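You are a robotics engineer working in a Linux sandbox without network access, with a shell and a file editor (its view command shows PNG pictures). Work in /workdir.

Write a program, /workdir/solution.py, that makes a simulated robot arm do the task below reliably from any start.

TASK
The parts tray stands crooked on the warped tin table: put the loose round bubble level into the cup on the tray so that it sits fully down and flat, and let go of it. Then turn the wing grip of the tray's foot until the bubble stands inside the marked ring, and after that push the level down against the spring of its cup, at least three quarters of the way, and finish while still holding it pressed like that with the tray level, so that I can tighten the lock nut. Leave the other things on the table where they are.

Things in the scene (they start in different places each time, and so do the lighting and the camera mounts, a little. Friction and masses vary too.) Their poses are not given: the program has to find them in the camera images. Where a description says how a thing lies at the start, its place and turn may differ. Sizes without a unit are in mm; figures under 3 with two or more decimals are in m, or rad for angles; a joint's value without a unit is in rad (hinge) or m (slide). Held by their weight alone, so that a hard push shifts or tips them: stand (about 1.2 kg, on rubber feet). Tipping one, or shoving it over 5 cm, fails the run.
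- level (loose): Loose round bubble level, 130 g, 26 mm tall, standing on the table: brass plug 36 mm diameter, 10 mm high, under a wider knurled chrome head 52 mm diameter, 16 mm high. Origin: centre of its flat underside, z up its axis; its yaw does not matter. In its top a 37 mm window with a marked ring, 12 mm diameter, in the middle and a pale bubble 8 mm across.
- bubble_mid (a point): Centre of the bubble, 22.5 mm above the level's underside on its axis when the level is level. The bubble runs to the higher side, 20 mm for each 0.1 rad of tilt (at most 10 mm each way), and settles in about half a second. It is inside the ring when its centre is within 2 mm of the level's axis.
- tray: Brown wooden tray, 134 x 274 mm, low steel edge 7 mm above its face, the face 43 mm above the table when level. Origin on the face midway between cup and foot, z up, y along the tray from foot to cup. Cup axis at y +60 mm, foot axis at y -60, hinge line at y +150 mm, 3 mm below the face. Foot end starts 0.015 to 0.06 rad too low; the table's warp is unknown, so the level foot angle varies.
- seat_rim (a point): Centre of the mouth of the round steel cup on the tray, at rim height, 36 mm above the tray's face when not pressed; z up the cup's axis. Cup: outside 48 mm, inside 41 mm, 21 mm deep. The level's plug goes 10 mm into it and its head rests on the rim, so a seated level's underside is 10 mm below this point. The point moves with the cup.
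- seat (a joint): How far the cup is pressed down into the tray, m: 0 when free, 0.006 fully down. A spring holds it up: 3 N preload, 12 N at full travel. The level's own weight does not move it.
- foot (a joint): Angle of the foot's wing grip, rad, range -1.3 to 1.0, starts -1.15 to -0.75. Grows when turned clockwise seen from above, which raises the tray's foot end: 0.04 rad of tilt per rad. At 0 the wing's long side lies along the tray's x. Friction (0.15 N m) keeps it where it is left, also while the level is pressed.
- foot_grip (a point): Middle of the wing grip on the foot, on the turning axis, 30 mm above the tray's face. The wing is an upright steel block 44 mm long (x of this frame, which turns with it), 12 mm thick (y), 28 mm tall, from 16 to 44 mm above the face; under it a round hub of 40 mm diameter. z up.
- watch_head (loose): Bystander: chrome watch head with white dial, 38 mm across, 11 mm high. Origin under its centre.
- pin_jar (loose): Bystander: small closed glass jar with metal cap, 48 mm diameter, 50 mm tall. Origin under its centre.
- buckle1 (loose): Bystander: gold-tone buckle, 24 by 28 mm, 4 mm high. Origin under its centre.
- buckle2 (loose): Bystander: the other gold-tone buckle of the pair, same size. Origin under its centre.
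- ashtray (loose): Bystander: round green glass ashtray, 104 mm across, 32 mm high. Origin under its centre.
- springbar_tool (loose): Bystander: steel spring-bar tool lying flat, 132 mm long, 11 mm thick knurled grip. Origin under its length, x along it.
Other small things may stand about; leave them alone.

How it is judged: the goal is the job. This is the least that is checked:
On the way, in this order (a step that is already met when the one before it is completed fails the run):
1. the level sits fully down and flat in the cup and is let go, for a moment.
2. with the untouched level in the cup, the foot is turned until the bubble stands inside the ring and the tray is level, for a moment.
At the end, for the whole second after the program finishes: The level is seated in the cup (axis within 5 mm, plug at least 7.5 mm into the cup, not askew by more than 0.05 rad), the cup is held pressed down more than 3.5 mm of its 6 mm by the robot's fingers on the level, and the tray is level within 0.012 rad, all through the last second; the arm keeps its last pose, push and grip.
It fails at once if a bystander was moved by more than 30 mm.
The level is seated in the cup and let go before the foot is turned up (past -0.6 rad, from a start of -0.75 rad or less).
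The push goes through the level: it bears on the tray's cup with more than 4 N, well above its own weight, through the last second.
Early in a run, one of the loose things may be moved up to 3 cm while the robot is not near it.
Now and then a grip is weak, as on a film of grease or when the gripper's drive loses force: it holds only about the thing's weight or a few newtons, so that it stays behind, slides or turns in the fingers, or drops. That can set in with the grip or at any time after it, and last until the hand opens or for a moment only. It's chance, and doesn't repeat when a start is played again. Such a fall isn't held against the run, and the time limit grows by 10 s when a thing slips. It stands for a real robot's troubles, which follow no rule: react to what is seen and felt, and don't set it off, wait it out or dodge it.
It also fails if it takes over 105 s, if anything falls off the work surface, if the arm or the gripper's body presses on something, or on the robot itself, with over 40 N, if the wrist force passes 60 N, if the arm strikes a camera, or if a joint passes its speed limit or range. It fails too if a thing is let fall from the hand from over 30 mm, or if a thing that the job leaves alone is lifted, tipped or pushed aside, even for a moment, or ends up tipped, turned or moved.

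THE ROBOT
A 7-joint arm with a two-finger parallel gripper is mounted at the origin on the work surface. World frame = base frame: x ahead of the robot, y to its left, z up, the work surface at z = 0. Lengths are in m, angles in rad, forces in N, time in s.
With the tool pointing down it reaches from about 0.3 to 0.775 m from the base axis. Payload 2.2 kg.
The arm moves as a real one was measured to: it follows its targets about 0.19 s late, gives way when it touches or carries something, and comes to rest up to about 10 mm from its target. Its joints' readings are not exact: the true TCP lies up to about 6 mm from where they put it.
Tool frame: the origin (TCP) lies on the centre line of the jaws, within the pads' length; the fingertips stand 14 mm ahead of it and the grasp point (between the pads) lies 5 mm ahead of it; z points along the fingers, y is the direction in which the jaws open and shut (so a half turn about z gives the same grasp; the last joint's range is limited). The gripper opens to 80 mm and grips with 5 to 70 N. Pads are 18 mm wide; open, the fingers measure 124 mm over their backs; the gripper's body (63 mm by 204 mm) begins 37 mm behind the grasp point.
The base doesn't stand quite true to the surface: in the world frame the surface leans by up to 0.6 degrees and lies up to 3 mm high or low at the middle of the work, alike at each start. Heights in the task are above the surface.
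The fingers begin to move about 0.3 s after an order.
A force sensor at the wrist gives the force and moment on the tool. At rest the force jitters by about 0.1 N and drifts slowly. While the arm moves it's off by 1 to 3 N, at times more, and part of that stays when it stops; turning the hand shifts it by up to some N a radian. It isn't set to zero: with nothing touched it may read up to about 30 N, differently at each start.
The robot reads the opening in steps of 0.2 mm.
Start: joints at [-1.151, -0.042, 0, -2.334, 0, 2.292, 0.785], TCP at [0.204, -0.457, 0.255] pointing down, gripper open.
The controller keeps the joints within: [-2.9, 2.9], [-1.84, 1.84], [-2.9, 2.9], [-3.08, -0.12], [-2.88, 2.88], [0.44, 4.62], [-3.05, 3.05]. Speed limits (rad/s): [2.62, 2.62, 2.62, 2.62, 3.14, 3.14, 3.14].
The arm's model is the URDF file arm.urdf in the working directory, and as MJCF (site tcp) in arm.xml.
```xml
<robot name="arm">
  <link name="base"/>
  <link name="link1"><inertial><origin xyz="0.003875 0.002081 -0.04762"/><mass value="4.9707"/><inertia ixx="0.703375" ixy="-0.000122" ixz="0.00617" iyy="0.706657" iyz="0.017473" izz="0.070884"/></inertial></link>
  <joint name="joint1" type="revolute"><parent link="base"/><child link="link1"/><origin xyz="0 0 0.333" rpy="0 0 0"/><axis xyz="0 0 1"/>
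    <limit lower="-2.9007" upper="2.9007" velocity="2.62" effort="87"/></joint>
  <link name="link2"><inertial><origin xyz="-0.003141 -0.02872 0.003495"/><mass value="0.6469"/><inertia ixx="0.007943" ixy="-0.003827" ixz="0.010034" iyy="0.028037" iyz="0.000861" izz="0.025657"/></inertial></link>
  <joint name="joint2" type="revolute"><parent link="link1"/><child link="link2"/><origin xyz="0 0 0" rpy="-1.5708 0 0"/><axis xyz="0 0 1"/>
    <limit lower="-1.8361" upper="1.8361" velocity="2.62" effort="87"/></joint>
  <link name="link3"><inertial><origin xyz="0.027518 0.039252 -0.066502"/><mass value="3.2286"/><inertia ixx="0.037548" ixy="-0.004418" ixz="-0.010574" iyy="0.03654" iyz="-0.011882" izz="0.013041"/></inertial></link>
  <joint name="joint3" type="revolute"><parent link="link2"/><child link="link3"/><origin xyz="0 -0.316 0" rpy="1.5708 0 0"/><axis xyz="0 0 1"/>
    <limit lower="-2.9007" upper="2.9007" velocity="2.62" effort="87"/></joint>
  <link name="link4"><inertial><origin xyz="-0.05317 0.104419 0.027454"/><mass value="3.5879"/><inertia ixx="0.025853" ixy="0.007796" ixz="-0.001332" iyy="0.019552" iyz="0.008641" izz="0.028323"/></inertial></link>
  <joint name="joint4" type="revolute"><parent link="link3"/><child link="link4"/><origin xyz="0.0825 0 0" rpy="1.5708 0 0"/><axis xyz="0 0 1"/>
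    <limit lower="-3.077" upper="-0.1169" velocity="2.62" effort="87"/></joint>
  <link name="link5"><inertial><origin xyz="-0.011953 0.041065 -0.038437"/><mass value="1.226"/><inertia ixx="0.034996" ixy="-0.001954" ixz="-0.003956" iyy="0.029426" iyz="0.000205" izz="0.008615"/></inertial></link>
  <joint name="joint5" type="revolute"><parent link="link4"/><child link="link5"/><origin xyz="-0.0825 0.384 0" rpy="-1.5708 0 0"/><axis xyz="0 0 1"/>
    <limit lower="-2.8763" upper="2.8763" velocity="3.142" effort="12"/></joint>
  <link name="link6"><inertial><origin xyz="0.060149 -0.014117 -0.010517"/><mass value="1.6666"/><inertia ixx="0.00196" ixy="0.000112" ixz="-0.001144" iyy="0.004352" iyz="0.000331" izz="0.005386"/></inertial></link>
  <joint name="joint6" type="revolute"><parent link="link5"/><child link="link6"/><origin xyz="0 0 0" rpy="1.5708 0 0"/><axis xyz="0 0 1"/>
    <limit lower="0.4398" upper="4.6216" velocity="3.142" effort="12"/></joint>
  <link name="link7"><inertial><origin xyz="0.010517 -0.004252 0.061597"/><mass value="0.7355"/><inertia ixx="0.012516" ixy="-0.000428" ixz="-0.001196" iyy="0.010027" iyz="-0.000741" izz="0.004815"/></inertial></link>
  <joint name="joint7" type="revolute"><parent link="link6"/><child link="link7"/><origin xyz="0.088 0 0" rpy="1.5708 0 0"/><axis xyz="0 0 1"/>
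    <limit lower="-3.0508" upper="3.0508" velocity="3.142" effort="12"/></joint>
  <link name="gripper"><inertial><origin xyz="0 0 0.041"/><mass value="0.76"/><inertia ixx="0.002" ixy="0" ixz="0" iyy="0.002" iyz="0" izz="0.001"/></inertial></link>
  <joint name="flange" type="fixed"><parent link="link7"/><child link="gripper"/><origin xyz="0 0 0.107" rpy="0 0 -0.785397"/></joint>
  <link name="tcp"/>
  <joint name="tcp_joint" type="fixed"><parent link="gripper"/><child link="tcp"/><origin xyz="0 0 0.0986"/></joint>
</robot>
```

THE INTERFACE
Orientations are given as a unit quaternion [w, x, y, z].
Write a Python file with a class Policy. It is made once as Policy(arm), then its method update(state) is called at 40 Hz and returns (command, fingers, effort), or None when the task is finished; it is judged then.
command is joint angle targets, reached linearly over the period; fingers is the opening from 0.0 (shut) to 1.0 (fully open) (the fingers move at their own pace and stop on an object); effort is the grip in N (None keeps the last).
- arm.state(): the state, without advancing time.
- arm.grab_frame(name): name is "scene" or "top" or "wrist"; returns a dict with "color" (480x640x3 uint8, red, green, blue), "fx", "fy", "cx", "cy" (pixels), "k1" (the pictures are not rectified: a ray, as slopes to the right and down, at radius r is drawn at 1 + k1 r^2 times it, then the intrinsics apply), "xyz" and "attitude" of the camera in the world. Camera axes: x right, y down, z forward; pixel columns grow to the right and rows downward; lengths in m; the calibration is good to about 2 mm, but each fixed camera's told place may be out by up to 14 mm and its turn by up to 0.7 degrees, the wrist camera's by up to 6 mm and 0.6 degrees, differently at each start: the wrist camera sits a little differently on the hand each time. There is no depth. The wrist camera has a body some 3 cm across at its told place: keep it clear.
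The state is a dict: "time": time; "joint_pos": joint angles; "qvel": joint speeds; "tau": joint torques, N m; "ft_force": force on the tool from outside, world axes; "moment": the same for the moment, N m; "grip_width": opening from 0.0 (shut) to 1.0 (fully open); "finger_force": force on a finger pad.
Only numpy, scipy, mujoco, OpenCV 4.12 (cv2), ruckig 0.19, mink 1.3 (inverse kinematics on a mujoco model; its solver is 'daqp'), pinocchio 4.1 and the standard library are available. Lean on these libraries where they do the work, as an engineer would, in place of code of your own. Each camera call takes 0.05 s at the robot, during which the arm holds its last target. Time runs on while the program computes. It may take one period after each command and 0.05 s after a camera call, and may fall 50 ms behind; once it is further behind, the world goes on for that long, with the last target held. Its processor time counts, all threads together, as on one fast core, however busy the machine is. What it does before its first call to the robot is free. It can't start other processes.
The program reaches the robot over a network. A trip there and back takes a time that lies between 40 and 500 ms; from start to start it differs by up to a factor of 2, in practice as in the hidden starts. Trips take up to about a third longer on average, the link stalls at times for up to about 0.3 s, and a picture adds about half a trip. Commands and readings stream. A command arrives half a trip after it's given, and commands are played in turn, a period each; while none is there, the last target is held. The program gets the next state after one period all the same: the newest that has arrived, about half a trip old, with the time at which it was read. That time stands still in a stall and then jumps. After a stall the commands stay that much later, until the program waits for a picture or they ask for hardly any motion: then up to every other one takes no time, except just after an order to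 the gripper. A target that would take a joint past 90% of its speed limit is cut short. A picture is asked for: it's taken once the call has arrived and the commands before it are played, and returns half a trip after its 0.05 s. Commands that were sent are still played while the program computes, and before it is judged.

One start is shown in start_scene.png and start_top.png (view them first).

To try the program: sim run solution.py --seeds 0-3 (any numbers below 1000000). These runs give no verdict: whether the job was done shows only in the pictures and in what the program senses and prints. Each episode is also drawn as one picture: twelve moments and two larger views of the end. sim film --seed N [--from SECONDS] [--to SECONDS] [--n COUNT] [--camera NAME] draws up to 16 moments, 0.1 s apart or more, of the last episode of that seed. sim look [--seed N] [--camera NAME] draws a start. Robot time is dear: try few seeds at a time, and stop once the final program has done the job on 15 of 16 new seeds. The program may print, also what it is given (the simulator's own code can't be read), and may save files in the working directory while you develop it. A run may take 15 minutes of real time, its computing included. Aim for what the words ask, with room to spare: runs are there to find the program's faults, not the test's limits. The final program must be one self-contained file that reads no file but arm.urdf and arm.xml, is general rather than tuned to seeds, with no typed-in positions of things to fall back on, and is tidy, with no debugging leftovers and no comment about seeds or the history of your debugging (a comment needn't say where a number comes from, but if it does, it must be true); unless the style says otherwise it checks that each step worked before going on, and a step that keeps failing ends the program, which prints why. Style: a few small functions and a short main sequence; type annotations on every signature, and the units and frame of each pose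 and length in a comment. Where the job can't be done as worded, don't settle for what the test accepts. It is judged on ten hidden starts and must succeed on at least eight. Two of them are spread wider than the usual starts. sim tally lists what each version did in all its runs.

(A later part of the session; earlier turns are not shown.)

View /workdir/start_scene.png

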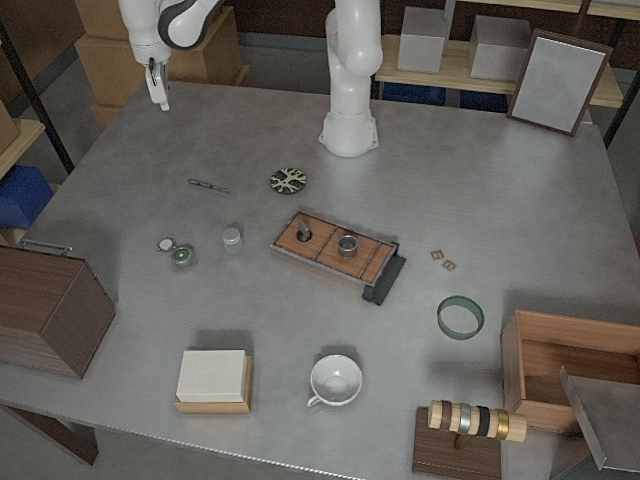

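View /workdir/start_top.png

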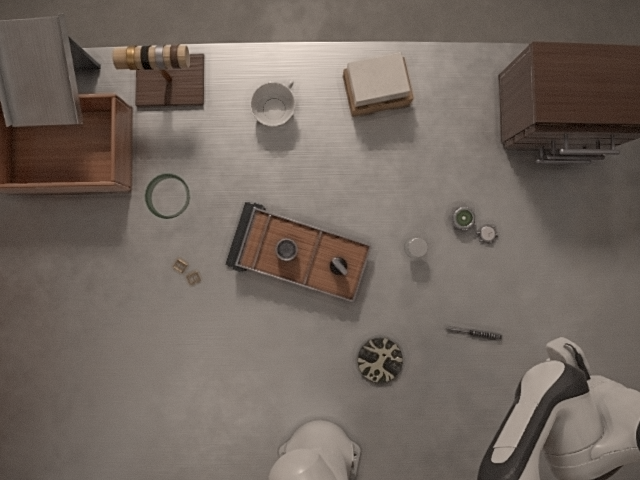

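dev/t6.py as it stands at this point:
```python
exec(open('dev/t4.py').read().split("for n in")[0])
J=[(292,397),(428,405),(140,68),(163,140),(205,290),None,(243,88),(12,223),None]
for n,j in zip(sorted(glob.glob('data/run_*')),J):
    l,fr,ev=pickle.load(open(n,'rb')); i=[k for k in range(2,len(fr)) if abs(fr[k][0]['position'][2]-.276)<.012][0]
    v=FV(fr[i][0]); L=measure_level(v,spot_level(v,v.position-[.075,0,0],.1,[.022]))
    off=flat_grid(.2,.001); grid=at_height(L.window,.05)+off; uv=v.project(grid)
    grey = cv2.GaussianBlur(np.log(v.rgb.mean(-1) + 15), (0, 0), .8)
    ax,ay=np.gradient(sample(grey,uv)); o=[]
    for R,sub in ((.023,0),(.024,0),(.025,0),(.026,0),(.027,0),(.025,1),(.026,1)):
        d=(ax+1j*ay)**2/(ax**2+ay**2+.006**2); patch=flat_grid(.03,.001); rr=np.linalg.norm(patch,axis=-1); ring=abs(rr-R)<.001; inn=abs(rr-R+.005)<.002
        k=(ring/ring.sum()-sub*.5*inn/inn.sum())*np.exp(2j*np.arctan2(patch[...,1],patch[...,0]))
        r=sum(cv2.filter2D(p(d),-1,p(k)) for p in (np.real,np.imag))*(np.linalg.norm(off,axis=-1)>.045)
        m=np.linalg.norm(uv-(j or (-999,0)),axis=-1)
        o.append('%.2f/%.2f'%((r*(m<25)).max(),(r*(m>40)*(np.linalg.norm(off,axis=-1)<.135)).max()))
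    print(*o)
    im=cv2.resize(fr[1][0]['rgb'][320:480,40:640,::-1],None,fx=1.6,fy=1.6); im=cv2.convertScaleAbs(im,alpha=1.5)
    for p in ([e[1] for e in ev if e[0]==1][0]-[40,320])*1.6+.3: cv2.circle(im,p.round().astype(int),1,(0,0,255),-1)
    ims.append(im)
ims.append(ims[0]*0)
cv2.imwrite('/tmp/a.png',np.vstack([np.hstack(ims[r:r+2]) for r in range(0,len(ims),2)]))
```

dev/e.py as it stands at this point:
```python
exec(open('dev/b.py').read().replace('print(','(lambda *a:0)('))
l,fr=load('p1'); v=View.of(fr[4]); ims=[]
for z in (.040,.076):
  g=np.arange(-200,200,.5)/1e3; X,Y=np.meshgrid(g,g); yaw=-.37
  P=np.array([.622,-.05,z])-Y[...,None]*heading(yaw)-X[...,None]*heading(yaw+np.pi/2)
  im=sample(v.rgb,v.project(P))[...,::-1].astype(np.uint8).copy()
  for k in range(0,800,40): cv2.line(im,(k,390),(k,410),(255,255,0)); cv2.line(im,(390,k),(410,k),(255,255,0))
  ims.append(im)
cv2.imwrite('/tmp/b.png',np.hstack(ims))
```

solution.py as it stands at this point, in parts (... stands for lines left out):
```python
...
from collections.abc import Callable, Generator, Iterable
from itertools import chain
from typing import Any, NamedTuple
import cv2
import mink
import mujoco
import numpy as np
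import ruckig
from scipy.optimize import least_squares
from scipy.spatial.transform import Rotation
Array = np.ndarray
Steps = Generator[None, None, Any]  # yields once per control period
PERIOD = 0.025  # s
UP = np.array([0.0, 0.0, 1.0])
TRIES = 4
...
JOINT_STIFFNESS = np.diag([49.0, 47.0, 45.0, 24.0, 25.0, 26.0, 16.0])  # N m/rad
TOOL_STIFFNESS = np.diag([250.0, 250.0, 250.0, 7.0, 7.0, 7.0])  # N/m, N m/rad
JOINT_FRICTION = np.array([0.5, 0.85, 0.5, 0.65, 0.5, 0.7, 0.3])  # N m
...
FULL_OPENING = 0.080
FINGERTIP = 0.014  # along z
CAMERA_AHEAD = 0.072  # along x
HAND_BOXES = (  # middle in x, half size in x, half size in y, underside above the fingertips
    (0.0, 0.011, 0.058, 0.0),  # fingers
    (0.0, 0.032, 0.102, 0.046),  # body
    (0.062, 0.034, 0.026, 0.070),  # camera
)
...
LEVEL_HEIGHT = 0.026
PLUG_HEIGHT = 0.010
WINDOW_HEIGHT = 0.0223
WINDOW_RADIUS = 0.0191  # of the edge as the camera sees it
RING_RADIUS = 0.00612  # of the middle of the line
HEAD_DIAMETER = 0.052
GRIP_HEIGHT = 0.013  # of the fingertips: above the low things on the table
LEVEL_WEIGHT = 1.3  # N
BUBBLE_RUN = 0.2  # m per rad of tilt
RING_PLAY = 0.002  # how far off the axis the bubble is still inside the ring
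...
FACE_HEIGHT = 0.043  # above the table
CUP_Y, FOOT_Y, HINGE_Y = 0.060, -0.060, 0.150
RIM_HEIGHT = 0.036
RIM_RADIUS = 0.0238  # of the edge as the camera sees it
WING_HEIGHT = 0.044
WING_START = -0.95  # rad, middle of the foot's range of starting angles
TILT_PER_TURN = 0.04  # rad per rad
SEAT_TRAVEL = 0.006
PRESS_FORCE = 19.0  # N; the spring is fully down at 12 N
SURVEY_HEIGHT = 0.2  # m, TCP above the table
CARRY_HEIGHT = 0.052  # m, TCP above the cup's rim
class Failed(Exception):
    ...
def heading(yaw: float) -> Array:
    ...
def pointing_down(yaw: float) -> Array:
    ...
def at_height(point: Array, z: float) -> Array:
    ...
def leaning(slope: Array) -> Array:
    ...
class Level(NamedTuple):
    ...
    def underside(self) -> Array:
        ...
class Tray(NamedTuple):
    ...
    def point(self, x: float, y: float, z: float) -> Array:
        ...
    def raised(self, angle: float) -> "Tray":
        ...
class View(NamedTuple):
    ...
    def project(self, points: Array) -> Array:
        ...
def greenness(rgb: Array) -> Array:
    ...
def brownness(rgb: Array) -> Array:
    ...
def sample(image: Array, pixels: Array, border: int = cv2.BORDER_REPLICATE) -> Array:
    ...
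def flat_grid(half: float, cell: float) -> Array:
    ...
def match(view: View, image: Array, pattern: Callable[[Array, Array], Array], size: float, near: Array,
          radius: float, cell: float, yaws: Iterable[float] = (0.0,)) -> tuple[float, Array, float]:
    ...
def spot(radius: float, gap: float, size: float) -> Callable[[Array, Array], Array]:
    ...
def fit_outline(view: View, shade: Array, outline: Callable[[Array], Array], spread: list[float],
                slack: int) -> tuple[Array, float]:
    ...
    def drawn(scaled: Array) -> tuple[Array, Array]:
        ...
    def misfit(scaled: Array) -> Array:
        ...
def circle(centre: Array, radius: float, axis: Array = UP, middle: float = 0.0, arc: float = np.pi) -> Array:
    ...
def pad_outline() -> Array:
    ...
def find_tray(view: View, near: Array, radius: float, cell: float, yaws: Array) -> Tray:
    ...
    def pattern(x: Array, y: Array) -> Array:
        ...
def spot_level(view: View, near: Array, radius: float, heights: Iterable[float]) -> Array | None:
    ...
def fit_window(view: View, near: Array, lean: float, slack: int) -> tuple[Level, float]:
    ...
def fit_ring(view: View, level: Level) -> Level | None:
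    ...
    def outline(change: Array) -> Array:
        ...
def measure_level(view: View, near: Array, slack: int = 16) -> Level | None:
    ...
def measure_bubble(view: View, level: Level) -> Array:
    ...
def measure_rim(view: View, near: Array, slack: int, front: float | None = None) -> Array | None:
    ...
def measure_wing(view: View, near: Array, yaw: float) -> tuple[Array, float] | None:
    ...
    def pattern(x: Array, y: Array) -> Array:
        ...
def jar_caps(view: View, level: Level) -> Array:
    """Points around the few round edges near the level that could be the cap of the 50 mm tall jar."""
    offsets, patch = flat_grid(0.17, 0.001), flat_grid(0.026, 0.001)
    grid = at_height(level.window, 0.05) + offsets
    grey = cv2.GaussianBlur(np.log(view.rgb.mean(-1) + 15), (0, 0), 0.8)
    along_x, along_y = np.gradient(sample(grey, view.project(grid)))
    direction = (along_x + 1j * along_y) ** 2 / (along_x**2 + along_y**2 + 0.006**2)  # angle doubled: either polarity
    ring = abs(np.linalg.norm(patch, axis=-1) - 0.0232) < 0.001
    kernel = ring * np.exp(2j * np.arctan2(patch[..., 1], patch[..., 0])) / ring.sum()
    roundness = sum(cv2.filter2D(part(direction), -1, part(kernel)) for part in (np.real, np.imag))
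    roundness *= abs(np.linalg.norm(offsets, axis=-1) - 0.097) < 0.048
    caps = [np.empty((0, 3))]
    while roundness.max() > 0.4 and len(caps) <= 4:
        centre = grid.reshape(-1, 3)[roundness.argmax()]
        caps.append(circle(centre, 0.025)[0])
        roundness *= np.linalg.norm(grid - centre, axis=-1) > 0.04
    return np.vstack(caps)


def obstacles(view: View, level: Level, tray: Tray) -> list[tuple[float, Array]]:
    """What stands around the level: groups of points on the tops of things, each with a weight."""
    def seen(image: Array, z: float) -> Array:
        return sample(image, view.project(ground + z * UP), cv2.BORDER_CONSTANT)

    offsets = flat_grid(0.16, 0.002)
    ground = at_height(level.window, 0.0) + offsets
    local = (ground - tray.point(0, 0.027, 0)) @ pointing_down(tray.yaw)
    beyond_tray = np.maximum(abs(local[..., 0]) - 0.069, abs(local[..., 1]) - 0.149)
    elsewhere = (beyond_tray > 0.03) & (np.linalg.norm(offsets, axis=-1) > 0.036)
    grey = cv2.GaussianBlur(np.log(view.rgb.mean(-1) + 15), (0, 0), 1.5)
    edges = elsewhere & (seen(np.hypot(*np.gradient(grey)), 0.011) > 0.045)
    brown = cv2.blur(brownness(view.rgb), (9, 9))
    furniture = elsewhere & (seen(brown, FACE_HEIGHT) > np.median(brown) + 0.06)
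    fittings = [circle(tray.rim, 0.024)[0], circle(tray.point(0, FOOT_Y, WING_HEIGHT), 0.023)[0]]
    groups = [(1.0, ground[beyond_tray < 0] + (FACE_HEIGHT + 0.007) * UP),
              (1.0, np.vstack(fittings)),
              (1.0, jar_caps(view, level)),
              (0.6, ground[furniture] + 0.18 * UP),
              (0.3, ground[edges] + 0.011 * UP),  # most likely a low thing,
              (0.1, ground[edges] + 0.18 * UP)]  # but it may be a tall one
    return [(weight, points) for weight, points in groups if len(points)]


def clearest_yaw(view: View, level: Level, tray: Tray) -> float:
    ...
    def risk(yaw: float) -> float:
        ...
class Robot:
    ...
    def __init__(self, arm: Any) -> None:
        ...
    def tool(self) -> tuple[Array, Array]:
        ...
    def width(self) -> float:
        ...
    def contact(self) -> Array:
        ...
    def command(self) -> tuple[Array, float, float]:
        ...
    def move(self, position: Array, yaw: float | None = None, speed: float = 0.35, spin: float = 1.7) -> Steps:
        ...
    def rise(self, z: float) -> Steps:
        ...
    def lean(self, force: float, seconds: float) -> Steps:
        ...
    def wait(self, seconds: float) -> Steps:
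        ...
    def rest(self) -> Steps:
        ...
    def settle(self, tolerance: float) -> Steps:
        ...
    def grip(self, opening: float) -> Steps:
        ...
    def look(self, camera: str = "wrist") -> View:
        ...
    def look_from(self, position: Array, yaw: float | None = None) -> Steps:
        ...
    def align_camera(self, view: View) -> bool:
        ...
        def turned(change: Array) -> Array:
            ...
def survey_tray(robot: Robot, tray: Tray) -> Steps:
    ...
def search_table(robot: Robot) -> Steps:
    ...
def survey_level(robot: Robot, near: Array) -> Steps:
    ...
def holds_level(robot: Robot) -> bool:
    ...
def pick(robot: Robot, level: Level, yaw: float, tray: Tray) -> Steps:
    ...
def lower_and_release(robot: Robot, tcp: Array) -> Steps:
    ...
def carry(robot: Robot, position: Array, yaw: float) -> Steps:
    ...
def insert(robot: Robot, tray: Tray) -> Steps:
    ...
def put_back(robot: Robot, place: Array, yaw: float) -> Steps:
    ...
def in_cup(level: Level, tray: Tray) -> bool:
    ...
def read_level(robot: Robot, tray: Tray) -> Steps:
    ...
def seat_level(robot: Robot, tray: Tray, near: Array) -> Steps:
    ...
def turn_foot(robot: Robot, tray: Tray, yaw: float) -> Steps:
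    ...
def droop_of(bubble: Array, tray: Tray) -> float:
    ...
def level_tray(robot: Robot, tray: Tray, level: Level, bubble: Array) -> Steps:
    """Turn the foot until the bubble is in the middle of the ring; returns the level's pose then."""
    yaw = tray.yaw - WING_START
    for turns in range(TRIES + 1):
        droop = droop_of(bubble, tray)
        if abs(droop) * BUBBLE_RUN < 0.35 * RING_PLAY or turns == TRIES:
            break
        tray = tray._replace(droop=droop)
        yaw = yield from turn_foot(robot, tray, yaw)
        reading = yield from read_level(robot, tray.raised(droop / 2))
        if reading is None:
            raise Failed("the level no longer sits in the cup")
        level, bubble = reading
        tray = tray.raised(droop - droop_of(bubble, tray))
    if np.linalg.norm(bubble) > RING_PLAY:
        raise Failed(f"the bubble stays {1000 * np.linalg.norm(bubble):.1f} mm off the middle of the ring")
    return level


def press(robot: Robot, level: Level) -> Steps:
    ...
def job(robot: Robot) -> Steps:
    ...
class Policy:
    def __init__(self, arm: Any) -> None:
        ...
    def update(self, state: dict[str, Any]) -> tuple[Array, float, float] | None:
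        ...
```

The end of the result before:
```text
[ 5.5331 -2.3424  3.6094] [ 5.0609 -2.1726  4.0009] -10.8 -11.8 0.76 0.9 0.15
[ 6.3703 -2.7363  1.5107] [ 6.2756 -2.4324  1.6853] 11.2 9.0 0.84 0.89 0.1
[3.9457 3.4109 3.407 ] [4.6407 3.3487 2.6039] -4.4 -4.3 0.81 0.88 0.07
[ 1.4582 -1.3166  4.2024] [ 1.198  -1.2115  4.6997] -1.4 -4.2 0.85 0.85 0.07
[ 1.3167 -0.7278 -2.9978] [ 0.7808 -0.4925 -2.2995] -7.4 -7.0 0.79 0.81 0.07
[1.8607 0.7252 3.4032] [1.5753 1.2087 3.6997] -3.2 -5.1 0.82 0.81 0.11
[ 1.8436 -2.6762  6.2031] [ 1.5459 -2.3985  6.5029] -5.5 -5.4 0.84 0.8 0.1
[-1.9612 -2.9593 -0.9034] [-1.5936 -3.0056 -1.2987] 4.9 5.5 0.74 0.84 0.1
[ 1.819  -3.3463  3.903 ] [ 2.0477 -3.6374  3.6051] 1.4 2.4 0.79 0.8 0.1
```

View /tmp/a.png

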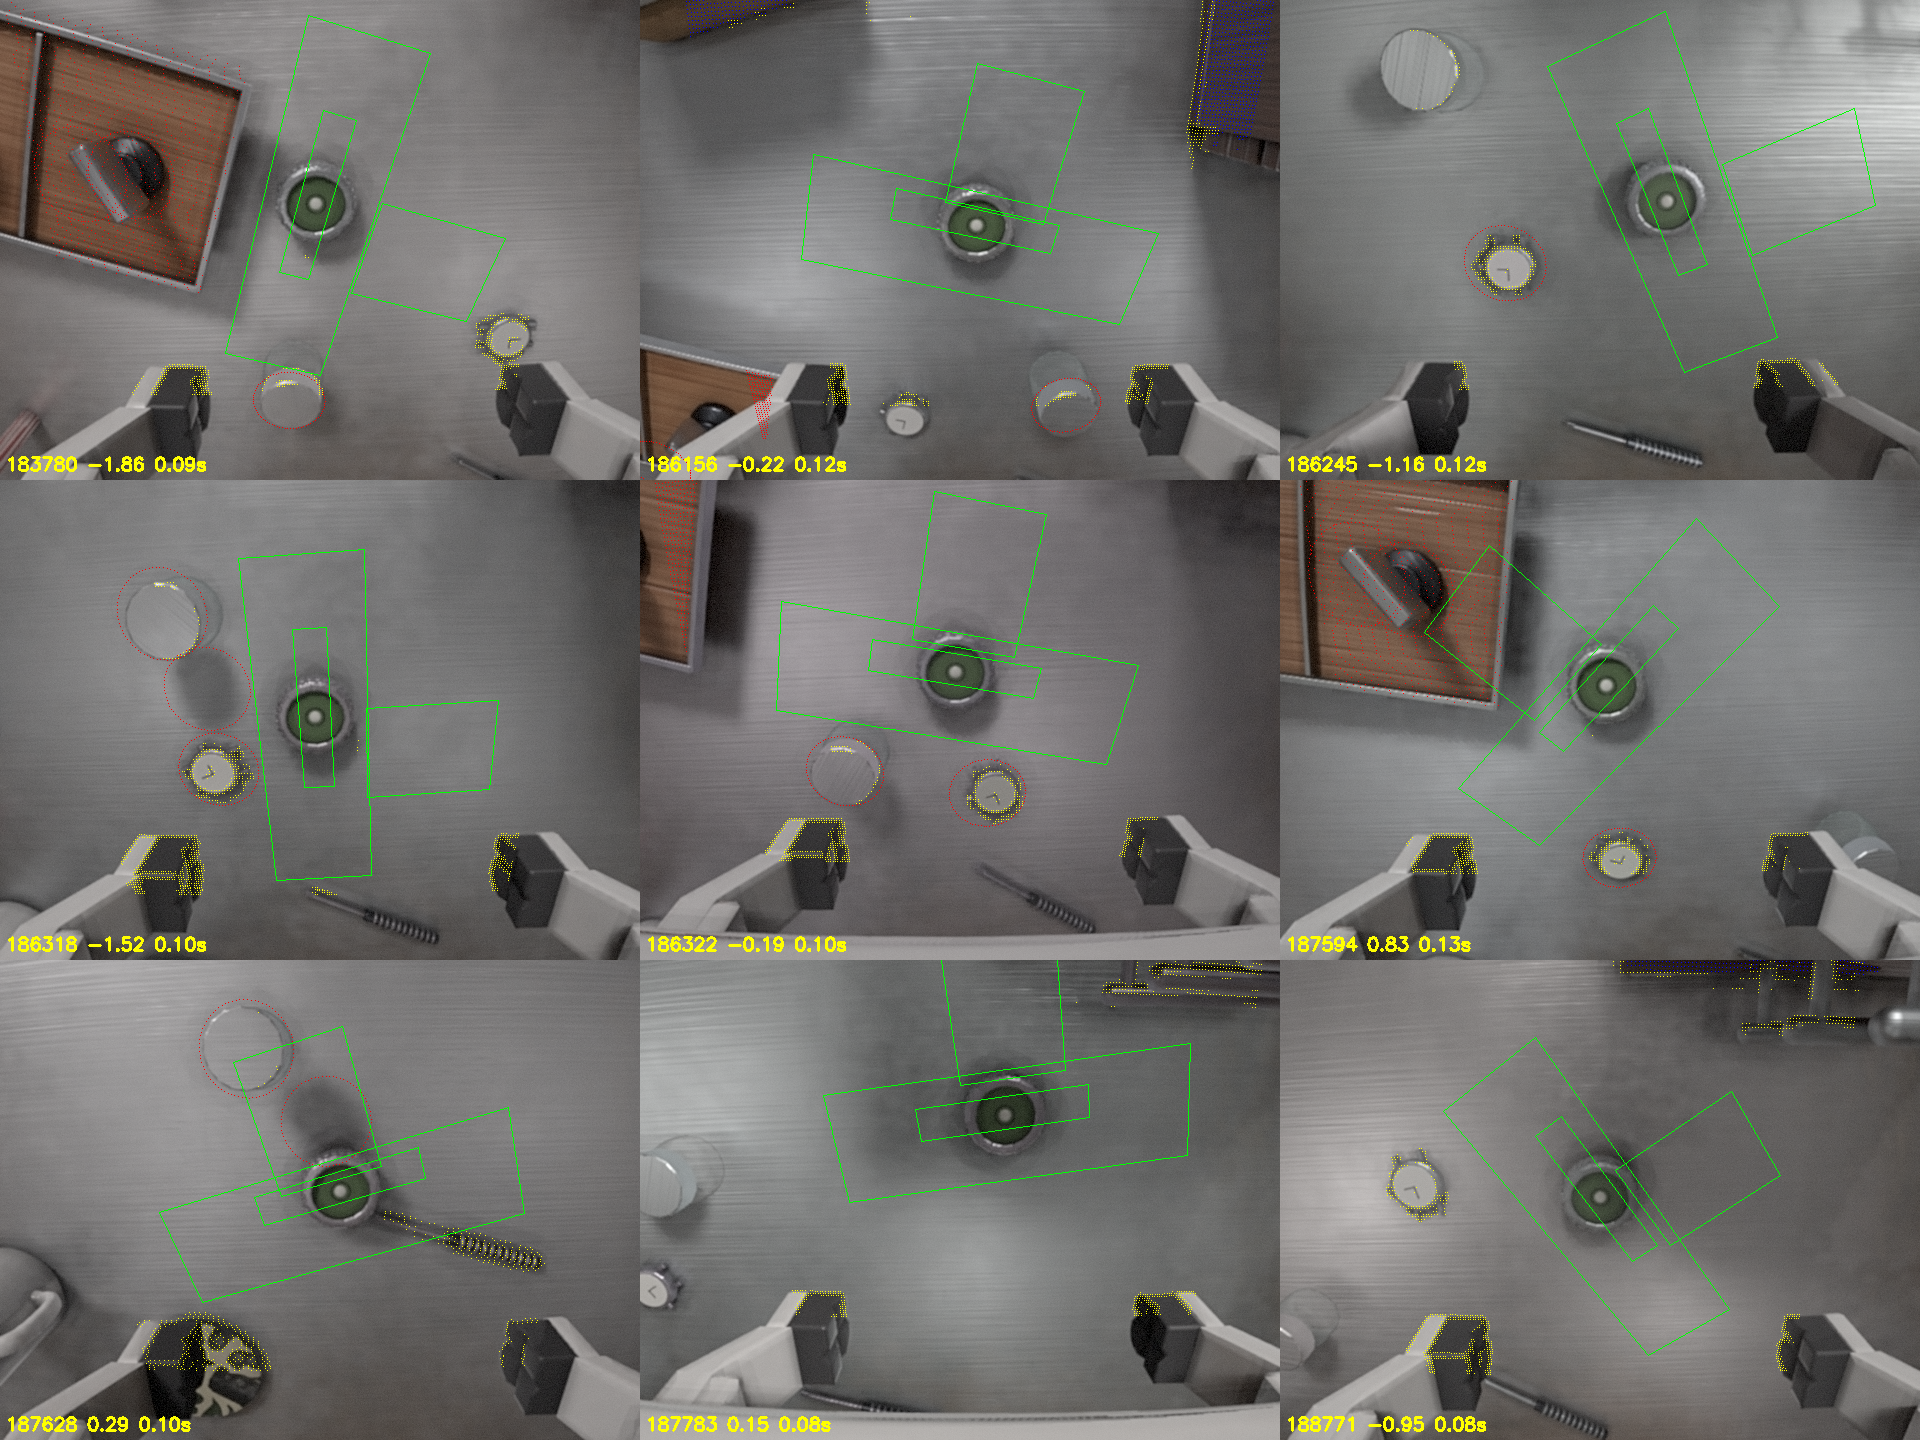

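```bash
cd /workdir; python - <<'E'
exec(open('dev/ed.py').read())
rep('''    grey = cv2.GaussianBlur(np.log(view.rgb.mean(-1) + 15), (0, 0), 0.8)
    along_x, along_y = np.gradient(sample(grey, view.project(grid)))
''','''    grey = np.log(view.rgb.mean(-1) + 15)
    crisp = cv2.GaussianBlur(grey, (0, 0), 0.8) - cv2.GaussianBlur(grey, (0, 0), 4.0)  # without the soft shadows
    along_x, along_y = np.gradient(sample(crisp, view.project(grid)))
''')
rep("axis=-1) > 0.036)","axis=-1) > 0.04)")
rep("roundness.max() > 0.4 ","roundness.max() > 0.33 ")
rep('''        if abs(droop) * BUBBLE_RUN < 0.35 * RING_PLAY or turns == TRIES:
''','''        allowed = RING_PLAY * (0.35 if robot.state["time"] < HURRY_TIME else 0.7)
        if abs(droop) * BUBBLE_RUN < allowed or turns == TRIES:
''')
rep("TRIES = 4\n","TRIES = 4\nHURRY_TIME = 80.0  # s; from then on a further turn of the foot is made only if it is needed\n")
save()
E
sed -i 's/grey = cv2.GaussianBlur(np.log(v.rgb.mean(-1) + 15), (0, 0), .8)/g0=np.log(v.rgb.mean(-1) + 15); grey=cv2.GaussianBlur(g0,(0,0),.8)-cv2.GaussianBlur(g0,(0,0),4)/; s/((.023,0),/((.0232,0),/' dev/t6.py; python dev/t6.py | cut -c1-20; python dev/t4.py 0 9
cat > dev/end.py <<'E'
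import sys,pickle,cv2,numpy as np,glob
ims=[]
for n in sorted(glob.glob('data/run_*'))[int(sys.argv[1]):]:
    l,fr,ev=pickle.load(open(n,'rb')); ims.append(cv2.resize(fr[-1][0]['rgb'][270:480,240:450,::-1],(380,380),interpolation=cv2.INTER_CUBIC))
while len(ims)%5: ims.append(ims[0]*0)
cv2.imwrite('/tmp/b.png',np.vstack([np.hstack(ims[r:r+5]) for r in range(0,len(ims),5)]))
E
python dev/end.py 0
```

View /tmp/a.png

View /tmp/b.png

```text
0.63/0.40 0.65/0.38 
0.50/0.27 0.54/0.28 
0.61/0.38 0.59/0.35 
0.52/0.36 0.53/0.36 
0.56/0.38 0.56/0.35 
-0.00/0.42 -0.00/0.4
0.56/0.32 0.53/0.33 
0.00/0.27 0.00/0.26 
-0.00/0.35 -0.00/0.3
```

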